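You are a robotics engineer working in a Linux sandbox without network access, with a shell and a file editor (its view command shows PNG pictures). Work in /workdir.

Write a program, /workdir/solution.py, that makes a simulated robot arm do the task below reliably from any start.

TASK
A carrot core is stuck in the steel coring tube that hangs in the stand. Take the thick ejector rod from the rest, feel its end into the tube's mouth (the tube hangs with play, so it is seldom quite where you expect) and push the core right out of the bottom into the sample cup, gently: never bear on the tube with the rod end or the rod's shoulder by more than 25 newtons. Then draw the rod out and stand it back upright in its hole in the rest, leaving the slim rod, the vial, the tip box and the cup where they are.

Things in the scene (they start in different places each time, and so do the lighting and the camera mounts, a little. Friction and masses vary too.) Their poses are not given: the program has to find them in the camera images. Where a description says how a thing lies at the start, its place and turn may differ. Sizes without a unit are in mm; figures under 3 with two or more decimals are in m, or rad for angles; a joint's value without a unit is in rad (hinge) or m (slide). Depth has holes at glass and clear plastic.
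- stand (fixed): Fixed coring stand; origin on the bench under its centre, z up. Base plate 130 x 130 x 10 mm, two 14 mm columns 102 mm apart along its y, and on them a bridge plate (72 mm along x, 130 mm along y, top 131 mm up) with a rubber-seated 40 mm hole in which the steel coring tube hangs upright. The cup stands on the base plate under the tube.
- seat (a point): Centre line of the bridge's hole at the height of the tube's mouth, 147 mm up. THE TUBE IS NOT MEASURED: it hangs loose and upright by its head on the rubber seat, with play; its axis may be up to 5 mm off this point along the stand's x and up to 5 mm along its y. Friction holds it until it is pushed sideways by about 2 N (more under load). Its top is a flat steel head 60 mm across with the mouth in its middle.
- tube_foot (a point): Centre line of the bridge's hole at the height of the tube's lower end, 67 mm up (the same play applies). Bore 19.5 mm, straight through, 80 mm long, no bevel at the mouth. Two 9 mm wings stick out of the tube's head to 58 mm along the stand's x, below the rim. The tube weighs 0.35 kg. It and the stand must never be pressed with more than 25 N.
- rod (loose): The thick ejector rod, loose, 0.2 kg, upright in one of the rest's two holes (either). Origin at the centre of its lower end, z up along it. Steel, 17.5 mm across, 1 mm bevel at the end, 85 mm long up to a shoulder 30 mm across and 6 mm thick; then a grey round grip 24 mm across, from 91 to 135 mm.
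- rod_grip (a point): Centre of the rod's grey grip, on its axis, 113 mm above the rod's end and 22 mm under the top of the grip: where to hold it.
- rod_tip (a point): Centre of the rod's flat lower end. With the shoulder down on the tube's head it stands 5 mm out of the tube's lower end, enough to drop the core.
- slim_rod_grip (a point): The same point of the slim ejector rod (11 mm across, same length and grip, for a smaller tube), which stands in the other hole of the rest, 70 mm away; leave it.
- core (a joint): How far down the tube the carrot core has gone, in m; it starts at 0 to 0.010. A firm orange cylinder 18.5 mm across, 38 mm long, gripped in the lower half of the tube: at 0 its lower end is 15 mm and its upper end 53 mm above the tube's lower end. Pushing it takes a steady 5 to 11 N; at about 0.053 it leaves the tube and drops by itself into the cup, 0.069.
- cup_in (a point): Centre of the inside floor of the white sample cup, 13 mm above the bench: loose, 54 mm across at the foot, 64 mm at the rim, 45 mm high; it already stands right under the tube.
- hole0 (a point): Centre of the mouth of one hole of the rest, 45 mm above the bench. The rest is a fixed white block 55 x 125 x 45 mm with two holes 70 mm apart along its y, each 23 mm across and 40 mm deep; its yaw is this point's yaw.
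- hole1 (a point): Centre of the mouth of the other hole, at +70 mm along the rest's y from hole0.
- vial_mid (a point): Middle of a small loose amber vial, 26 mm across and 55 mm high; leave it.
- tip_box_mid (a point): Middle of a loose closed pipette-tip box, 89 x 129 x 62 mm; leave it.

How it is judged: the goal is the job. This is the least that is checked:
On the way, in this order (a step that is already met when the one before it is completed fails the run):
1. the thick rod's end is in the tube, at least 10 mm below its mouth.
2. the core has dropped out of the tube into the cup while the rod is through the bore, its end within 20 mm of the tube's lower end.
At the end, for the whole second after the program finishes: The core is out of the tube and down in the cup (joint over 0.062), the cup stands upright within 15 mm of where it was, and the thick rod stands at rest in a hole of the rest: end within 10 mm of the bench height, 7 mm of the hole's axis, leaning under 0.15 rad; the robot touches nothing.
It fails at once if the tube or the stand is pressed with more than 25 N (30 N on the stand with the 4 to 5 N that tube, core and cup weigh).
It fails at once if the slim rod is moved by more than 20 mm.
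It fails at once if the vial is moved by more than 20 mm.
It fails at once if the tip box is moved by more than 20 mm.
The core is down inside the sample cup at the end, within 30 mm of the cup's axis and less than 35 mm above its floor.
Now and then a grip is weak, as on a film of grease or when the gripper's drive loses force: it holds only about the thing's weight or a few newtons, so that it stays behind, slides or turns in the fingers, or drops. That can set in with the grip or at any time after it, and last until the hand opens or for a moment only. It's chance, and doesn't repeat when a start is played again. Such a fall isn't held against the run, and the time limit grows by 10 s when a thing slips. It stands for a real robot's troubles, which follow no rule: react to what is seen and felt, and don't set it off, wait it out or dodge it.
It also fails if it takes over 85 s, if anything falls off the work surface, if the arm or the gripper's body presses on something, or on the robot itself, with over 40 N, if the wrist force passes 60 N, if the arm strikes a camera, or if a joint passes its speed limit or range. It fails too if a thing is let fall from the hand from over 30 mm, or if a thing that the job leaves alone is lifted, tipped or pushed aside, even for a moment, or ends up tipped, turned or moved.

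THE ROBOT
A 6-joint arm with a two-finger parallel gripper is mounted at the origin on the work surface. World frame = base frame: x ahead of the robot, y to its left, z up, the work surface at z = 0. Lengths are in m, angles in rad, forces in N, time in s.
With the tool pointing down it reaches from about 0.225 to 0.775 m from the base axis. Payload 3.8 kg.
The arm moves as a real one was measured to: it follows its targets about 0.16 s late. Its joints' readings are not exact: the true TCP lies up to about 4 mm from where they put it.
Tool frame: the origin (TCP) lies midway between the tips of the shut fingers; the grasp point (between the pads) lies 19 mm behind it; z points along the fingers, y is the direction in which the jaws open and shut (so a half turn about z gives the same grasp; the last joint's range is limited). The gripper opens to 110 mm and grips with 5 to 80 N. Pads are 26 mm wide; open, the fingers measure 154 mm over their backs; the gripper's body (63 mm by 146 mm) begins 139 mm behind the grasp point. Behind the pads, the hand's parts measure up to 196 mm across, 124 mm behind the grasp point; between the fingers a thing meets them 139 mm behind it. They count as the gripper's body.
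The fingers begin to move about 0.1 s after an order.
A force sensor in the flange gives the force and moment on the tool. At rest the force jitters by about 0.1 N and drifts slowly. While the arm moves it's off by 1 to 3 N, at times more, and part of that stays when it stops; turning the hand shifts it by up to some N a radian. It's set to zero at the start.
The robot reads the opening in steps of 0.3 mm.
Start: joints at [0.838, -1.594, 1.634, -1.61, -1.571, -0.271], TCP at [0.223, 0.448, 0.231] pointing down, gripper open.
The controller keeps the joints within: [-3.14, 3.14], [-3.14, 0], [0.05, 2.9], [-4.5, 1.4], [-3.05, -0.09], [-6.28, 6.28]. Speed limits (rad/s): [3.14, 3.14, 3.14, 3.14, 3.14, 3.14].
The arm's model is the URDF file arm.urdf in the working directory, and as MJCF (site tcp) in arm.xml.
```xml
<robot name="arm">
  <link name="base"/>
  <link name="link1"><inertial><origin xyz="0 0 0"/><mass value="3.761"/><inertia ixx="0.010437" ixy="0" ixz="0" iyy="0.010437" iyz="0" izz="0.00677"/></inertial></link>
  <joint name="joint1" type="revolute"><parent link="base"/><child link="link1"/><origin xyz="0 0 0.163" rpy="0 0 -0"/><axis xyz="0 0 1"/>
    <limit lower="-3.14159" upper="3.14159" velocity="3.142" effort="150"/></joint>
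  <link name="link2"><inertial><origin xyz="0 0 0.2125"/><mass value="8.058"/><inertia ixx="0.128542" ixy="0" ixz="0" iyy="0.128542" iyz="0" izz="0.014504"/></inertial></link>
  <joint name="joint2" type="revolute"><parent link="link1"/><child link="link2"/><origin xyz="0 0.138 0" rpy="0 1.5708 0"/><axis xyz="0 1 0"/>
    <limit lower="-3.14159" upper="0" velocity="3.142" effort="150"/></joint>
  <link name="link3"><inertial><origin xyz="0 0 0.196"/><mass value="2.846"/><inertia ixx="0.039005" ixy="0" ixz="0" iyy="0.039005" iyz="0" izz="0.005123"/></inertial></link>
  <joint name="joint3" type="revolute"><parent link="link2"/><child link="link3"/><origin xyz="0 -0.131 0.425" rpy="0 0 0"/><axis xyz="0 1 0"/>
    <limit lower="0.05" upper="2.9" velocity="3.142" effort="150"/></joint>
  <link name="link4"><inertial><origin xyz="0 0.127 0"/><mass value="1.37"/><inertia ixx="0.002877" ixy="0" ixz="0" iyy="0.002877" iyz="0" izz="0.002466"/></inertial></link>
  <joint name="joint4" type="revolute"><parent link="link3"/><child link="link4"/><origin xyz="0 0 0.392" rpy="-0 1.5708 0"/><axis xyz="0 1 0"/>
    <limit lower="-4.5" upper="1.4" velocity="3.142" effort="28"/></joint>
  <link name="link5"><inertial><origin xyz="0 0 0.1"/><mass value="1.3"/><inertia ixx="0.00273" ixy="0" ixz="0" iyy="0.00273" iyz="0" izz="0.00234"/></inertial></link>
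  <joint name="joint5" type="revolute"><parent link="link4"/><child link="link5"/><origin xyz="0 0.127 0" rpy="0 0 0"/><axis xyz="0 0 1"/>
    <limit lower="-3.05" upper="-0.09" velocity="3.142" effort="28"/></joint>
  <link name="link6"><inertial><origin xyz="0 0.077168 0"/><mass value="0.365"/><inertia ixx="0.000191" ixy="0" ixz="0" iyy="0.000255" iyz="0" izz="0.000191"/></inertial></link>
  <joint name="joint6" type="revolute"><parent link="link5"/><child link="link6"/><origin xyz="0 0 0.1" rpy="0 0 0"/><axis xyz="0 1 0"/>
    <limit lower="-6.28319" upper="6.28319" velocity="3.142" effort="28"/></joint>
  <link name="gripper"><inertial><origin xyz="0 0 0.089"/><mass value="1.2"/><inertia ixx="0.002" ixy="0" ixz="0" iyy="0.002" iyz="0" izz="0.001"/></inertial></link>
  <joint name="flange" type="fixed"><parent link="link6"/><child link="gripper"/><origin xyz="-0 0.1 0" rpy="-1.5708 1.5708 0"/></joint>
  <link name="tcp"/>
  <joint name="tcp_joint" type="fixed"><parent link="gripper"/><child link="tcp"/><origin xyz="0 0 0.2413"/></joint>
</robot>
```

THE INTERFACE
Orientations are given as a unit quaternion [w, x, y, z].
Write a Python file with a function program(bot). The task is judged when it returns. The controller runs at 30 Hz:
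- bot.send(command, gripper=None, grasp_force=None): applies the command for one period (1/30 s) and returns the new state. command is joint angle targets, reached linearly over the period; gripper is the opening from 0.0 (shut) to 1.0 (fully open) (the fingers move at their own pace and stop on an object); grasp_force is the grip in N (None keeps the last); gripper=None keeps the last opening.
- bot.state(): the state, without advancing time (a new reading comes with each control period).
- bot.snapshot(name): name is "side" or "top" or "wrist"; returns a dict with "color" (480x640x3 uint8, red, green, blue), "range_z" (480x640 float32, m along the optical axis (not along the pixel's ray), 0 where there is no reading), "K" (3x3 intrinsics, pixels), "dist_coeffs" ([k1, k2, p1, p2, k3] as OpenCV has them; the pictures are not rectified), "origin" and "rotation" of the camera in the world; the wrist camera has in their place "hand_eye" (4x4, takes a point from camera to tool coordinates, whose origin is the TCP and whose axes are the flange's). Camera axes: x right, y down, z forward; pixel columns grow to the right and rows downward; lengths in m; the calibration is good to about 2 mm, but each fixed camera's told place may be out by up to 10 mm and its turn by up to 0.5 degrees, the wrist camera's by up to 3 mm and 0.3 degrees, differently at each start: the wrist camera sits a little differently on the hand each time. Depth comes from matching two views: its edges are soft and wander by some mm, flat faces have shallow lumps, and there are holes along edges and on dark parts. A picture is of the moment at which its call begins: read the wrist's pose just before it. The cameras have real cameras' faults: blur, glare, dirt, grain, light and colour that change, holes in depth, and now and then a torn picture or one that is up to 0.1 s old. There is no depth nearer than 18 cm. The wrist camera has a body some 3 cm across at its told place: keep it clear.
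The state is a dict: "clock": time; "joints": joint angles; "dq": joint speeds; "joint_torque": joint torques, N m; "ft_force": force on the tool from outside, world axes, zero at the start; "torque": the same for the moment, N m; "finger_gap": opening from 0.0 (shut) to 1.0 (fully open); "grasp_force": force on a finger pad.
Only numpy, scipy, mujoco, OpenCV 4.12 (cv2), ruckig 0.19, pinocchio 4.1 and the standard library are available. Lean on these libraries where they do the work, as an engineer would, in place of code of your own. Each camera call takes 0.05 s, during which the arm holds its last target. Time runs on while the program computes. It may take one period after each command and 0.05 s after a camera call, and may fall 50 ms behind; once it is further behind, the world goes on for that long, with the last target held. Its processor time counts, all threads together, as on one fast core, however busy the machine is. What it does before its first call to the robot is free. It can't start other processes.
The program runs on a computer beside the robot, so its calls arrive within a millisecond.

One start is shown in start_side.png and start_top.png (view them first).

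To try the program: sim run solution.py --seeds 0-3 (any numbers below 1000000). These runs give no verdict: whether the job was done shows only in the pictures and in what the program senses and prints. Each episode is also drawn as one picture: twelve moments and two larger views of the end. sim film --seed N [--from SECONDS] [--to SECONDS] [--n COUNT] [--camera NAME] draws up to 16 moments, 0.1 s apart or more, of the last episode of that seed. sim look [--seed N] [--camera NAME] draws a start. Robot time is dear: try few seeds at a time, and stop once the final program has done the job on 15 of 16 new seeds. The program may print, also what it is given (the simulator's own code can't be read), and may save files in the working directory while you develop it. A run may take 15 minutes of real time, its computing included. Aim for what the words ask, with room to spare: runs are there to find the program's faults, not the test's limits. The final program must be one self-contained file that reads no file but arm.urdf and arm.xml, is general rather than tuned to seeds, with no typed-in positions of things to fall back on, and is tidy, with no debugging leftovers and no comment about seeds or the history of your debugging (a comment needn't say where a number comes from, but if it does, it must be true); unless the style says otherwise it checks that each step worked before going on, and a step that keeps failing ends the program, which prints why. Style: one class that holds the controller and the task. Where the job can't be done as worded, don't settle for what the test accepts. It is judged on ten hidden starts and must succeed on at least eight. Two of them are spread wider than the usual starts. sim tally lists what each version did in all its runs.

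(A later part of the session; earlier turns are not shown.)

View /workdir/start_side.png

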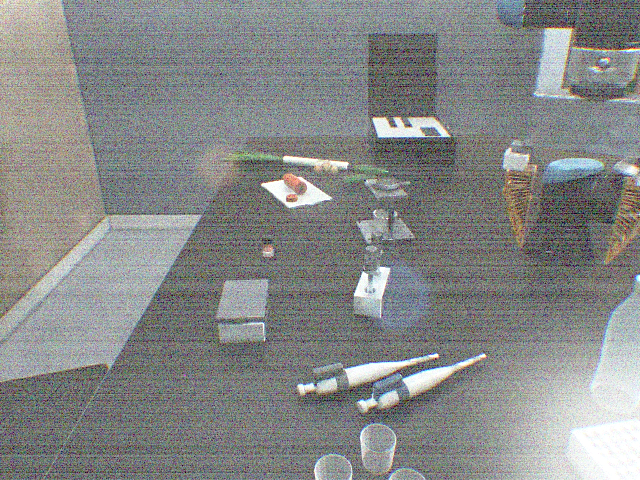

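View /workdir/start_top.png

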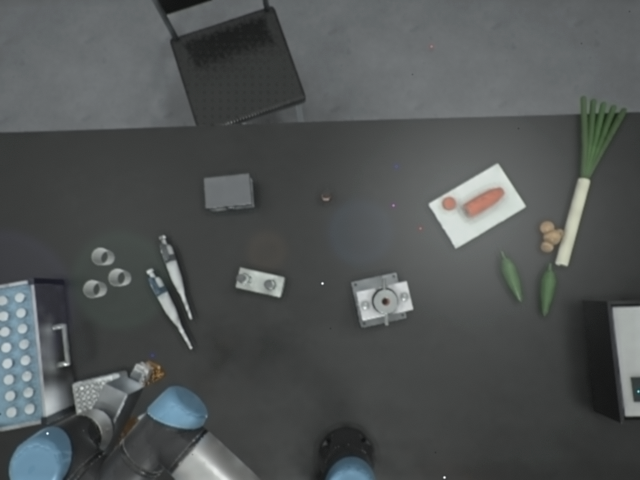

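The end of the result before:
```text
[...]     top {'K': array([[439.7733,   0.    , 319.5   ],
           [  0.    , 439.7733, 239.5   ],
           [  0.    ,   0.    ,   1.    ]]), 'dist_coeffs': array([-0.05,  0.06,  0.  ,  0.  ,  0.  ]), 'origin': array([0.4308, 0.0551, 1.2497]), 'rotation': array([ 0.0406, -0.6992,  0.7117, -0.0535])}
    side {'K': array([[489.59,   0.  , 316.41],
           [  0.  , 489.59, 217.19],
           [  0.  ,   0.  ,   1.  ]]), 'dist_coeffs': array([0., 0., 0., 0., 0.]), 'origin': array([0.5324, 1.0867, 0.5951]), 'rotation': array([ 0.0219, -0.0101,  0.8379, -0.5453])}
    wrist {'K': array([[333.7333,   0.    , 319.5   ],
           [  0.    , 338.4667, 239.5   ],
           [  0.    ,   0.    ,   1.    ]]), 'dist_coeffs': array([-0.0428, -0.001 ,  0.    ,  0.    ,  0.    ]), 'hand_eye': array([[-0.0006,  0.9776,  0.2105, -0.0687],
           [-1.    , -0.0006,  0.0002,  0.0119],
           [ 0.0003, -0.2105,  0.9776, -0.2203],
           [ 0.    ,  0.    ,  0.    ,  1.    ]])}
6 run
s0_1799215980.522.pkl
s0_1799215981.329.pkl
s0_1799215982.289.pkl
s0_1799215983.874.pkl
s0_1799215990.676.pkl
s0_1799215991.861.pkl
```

```bash
cd /workdir; cat > util.py <<'E'
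import pickle,glob,numpy as np,cv2
from scipy.spatial.transform import Rotation as Rot
def cloud(s,T=None):
    if T is None:
        T=np.eye(4);q=s['rotation'];T[:3,:3]=Rot.from_quat(q,scalar_first=True).as_matrix();T[:3,3]=s['origin']
    u,v=np.meshgrid(np.arange(640.),np.arange(480.))
    r=cv2.undistortPoints(np.stack([u,v],-1).reshape(-1,1,2),s['K'],s['dist_coeffs']).reshape(480,640,2)
    z=s['range_z']
    P=np.dstack([r*z[...,None],z])@T[:3,:3].T+T[:3,3]
    P[z==0]=np.nan
    return P
def hcol(P,lo=-.02,hi=.18):
    h=cv2.applyColorMap(np.clip(np.nan_to_num((P[...,2]-lo)/(hi-lo))*255,0,255).astype('u1'),cv2.COLORMAP_TURBO)
    h[np.isnan(P[...,2])]=0
    return h
E
python - <<'E'
from util import *
rows=[]
for f in sorted(glob.glob('data/s0*')):
    d=pickle.load(open(f,'rb'));s=d['top'][0];P=cloud(s)
    c=(slice(150,350),slice(180,460))
    rows.append(cv2.resize(np.hstack([s['color'][c][...,::-1],hcol(P)[c]]),None,fx=1.6,fy=1.6,interpolation=cv2.INTER_NEAREST))
cv2.imwrite('v.png',np.hstack([np.vstack(rows[:3]),np.vstack(rows[3:])]))
d=pickle.load(open(sorted(glob.glob('data/s0*'))[1],'rb'))
cv2.imwrite('v2.png',np.vstack([np.hstack([d[n][0]['color'][...,::-1],hcol(cloud(d[n][0]),-.02,.3)]) for n in('top','side')]))
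E
```

View /workdir/v.png

View /workdir/v2.png

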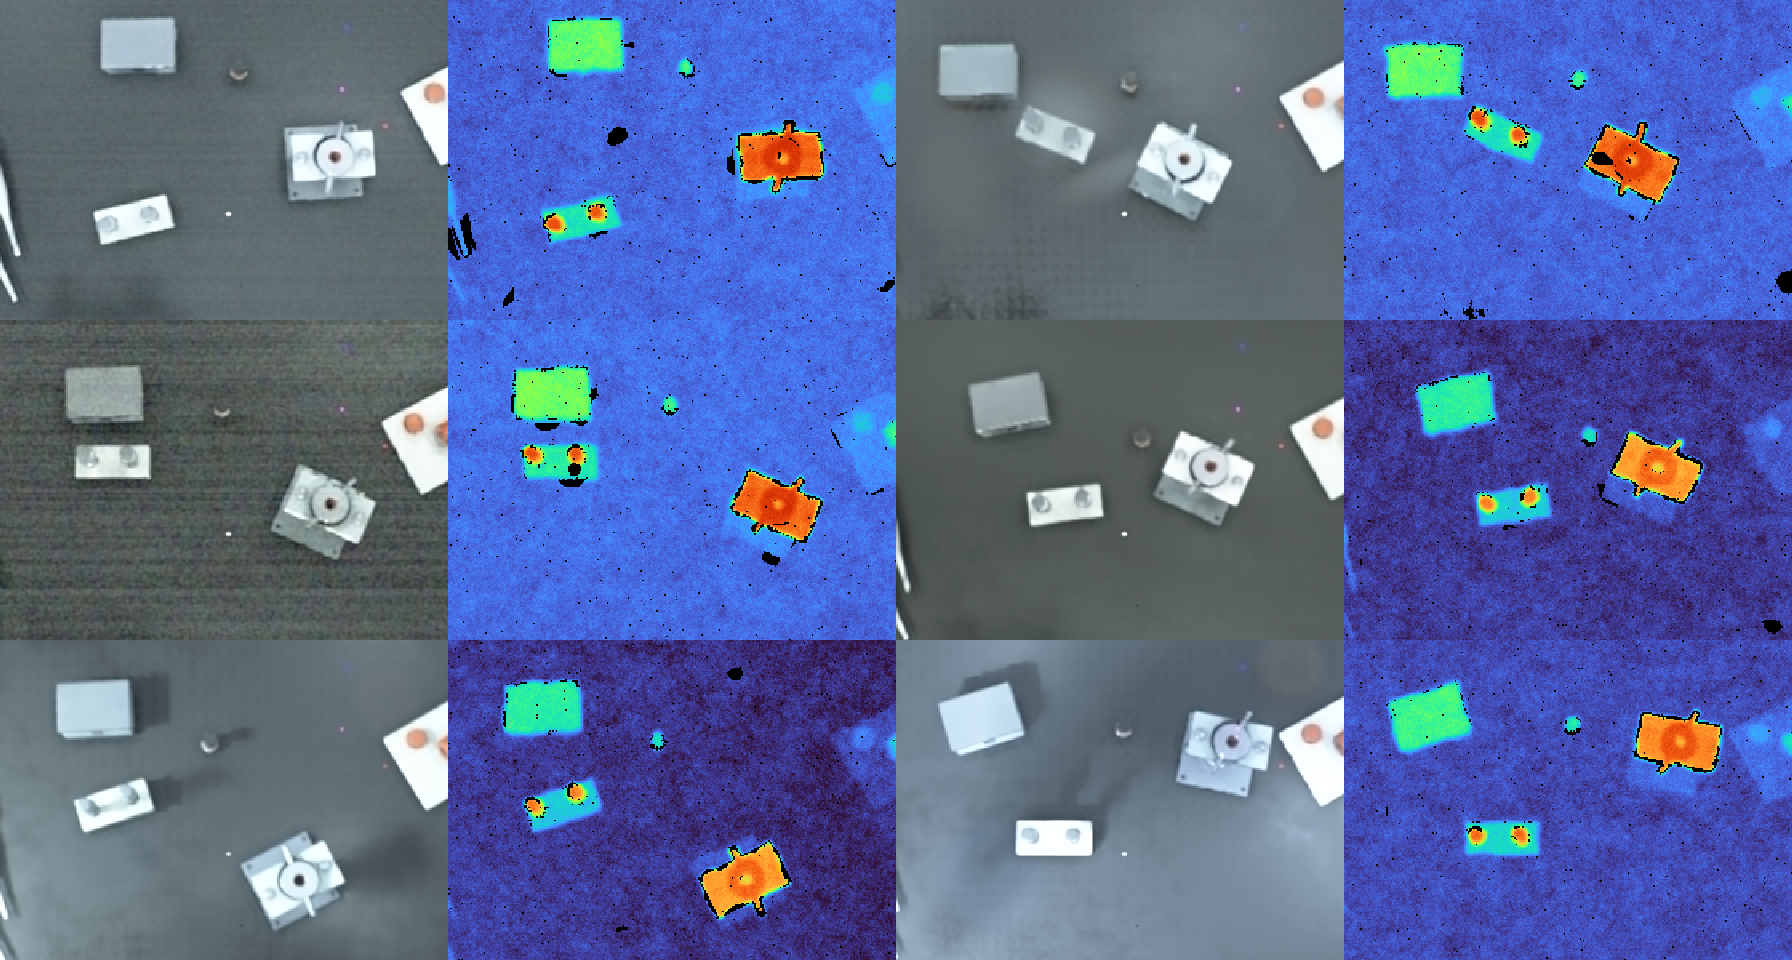

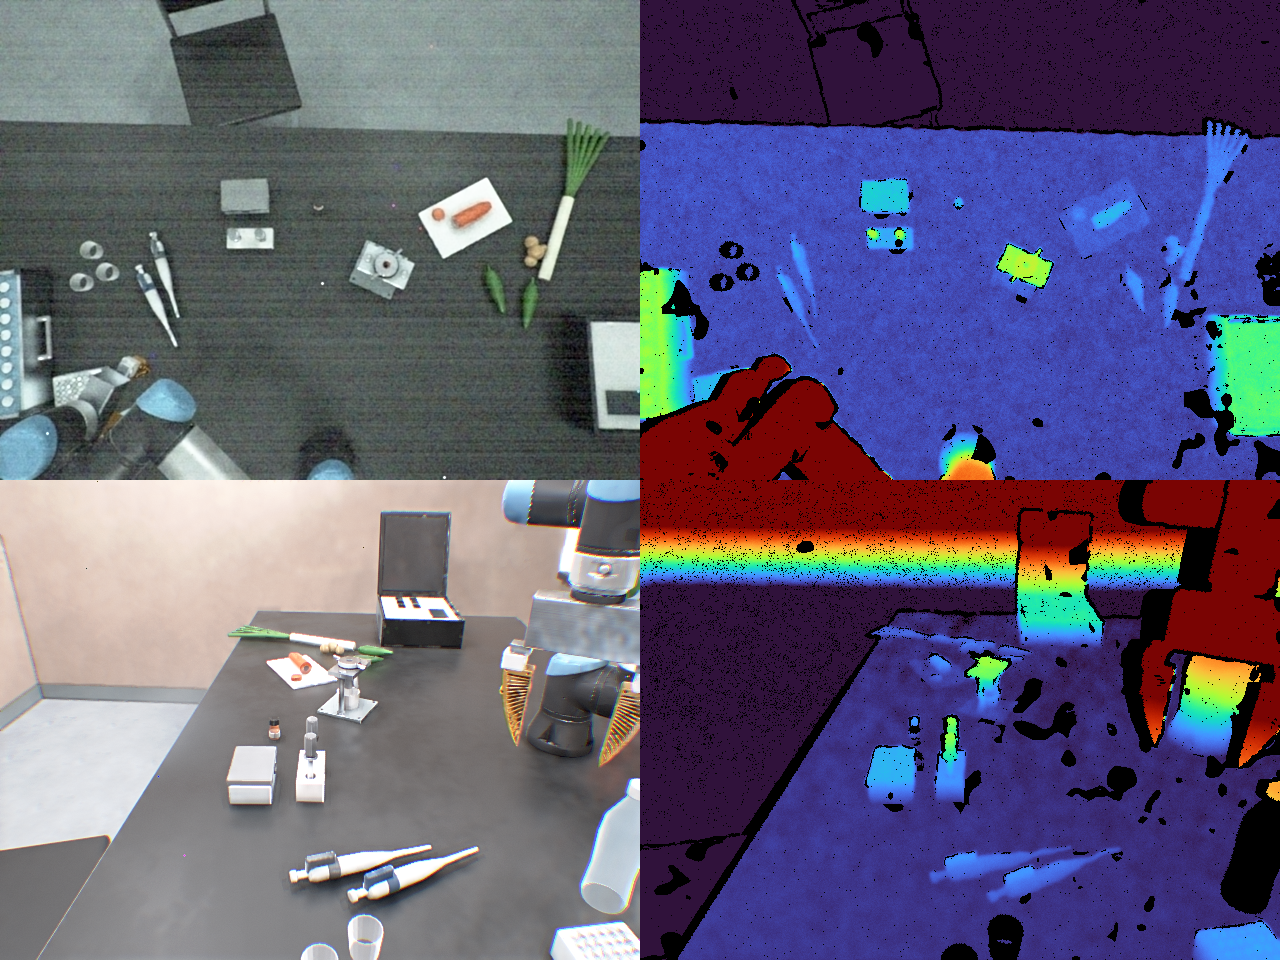

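```bash
cd /workdir; cat > base.py <<'E'
import numpy as np, cv2, mujoco, pickle, time
from ruckig import Ruckig, InputParameter, Trajectory
from scipy.spatial.transform import Rotation as Rot
DT=1/30
def down(yaw): return Rot.from_euler('z',yaw).as_matrix()@np.diag([1.,-1,-1])
class B:
    def __init__(s,bot):
        s.bot=bot; s.m=mujoco.MjModel.from_xml_path('arm.xml'); s.d=mujoco.MjData(s.m)
        s.st=bot.state(); s.q=np.array(s.st['joints']); s.p,s.R=s.fk(s.q); s.log=[]; s.shots={}
    def fk(s,q):
        s.d.qpos[:]=q; mujoco.mj_kinematics(s.m,s.d); return s.d.site_xpos[0].copy(), s.d.site_xmat[0].reshape(3,3).copy()
    def ik(s,p,R,q):
        q=q.copy();J=np.zeros((6,6))
        for _ in range(30):
            pp,RR=s.fk(q); e=np.r_[p-pp,Rot.from_matrix(R@RR.T).as_rotvec()]
            if np.abs(e).max()<1e-6:break
            mujoco.mj_comPos(s.m,s.d); mujoco.mj_jacSite(s.m,s.d,J[:3],J[3:],0)
            q+=np.clip(np.linalg.solve(J.T@J+1e-6*np.eye(6),J.T@e),-.3,.3)
        return q
    def step(s,p,R,**k):
        s.p,s.R=p,R; s.q=s.ik(p,R,s.q); s.st=s.bot.send(s.q,**k); s.log.append((p.copy(),s.fk(s.st['joints'])[0],s.st))
    def wait(s,t,**k):
        for _ in range(round(t/DT)): s.step(s.p,s.R,**k)
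    def move(s,p,R=None,v=.35,a=1.,**k):
        R=s.R if R is None else R; p=np.array(p,float); p0,R0=s.p,s.R; w=Rot.from_matrix(R@R0.T).as_rotvec()
        L=max(np.linalg.norm(p-p0),np.linalg.norm(w)*.22,1e-5)
        i=InputParameter(1);i.current_position=[0];i.target_position=[L];i.max_velocity=[v];i.max_acceleration=[a];i.max_jerk=[8*a]
        tr=Trajectory(1);Ruckig(1).calculate(i,tr)
        for n in range(1,int(np.ceil(tr.duration/DT))+1):
            u=tr.at_time(min(n*DT,tr.duration))[0][0]/L
            s.step(p0+u*(p-p0),Rot.from_rotvec(u*w).as_matrix()@R0,**k)
    def shot(s,name,cam='wrist',n=2):
        o=[]
        for _ in range(n):
            p,R=s.fk(s.bot.state()['joints']); x=s.bot.snapshot(cam); T=np.eye(4);T[:3,:3]=R;T[:3,3]=p; x['tcp']=T
            if cam=='wrist': x['T']=T@x['hand_eye']
            o.append(x)
        s.shots[name]=o
def coarse(s):
    from util import cloud
    P=cloud(s); ok=(P[...,0]>.2)&(P[...,0]<.8)&(abs(P[...,1])<.4)
    Q=P[ok]; Q=Q[abs(Q[:,2])<.025]; P[...,2]-=np.median(Q[:,2])
    m=(ok&(P[...,2]>.1)&(P[...,2]<.17)).astype('u1')
    n,l,st,_=cv2.connectedComponentsWithStats(m); o=np.argsort(-st[1:,4])+1
    c=[P[l==i].mean(0) for i in o]
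    rods=[x for x in c[1:] if np.linalg.norm(x-c[0])>.1][:2]
    return c[0],sorted(rods,key=lambda r:r[1])
E
cat > cap1.py <<'E'
import sys; sys.path.insert(0,'/workdir')
exec(open('base.py').read())
def program(bot):
    b=B(bot); print(b.R, np.arctan2(b.R[1,0],b.R[0,0])); b.shot('top','top',1)
    st,r=coarse(b.shots['top'][0]); print(st,r)
    c=(r[0]+r[1])/2; d=r[1]-r[0]; yaw=np.arctan2(d[1],d[0]); 
    y0=np.arctan2(b.R[1,0],b.R[0,0]); yaw=yaw+np.pi*round((y0-yaw)/np.pi); R=down(yaw); print(yaw,b.q)
    b.move(b.p+[0,0,.04])
    n=R[:,1]*np.sign(R[0,1])
    b.move(np.r_[c[:2],.19]-n*.15+R[:,0]*.05,R); b.wait(.4); b.shot('obl'); print(b.q)
    b.move(np.r_[c[:2],.17]+R[:,0]*.06,R); b.wait(.4); b.shot('above')
    b.move(np.r_[c[:2],.17]-R[:,0]*.06,R); b.wait(.4); b.shot('above2')
    b.move(np.r_[c[:2],.27],R)
    b.move(np.r_[st[:2],.27]+R[:,0]*.06,R); b.wait(.4); b.shot('stand'); print(b.q)
    b.move(np.r_[st[:2],.18]+R[:,0]*.06,R); b.wait(.4); b.shot('stand2')
    pickle.dump((b.shots,b.log),open(f'data/c1_{time.time():.0f}.pkl','wb'))
E
sim run cap1.py --seeds 1-2
```

```text
seed 1: ran (11.85 s, 0.93 s of it while the program computed)
  peaks (forces smoothed over 0.04 s; joint_speed as a share of its limit): {'wrist_N': 1.48, 'joint_speed': 0.48}
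  printed:
    [[-4.45567443e-01 -8.95248375e-01 -3.01688334e-06]
     [-8.95248375e-01  4.45567443e-01 -3.55093357e-06]
     [ 4.52319251e-06  1.11867951e-06 -1.00000000e+00]] -2.032604326793928
    [ 0.42886459 -0.06390055  0.13436231] [array([0.57544435, 0.2051089 , 0.12788602]), array([0.5534122 , 0.27404433, 0.12810583])]
    -1.2614511133342439 [ 0.837696 -1.594296  1.6338   -1.610304 -1.5708   -0.271296]
    [ 0.02799842 -1.68295227  1.82122119 -1.70907612 -1.57079531 -1.85214679]
    [-0.55786366 -1.68330884  1.61696365 -1.50446086 -1.57079353 -2.43800888]
seed 2: ran (11.89 s, 0.84 s of it while the program computed)
  peaks (forces smoothed over 0.04 s; joint_speed as a share of its limit): {'wrist_N': 1.48, 'joint_speed': 0.37}
  printed:
    [[-4.45556700e-01 -8.95253722e-01 -3.01684072e-06]
     [-8.95253722e-01  4.45556700e-01 -3.55096978e-06]
     [ 4.52319251e-06  1.11867951e-06 -1.00000000e+00]] -2.032592326793928
    [ 0.53145257 -0.1371829   0.13332635] [array([0.60914451, 0.18995164, 0.12504886]), array([0.60936145, 0.26044165, 0.12500331])]
    -1.573873936032204 [ 0.837708 -1.594296  1.6338   -1.610304 -1.5708   -0.271296]
    [ 0.08933274 -1.60604535  1.75051419 -1.71527617 -1.57079667 -1.47838965]
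    [-0.59412154 -1.43016172  1.35995797 -1.50060297 -1.57079428 -2.16184393]
seed 1 drawn, picture: /workdir/pics/film_8_1.png
seed 2 drawn, picture: /workdir/pics/film_8_2.png
2 run
```

```bash
cd /workdir; python - <<'E'
from util import *
for k,f in enumerate(sorted(glob.glob('data/c1*'))):
    sh,log=pickle.load(open(f,'rb'))
    ims=[np.vstack([sh[n][0]['color'][:400,:,::-1],hcol(cloud(sh[n][0],sh[n][0]['T']))[:400]]) for n in('obl','above','above2','stand','stand2')]
    cv2.imwrite(f'v{k}.png',np.vstack([np.hstack(ims[:3]),np.hstack(ims[3:]+[ims[0]*0])]))
E
```

View /workdir/v0.png

View /workdir/v1.png

View /workdir/pics/film_8_1.png

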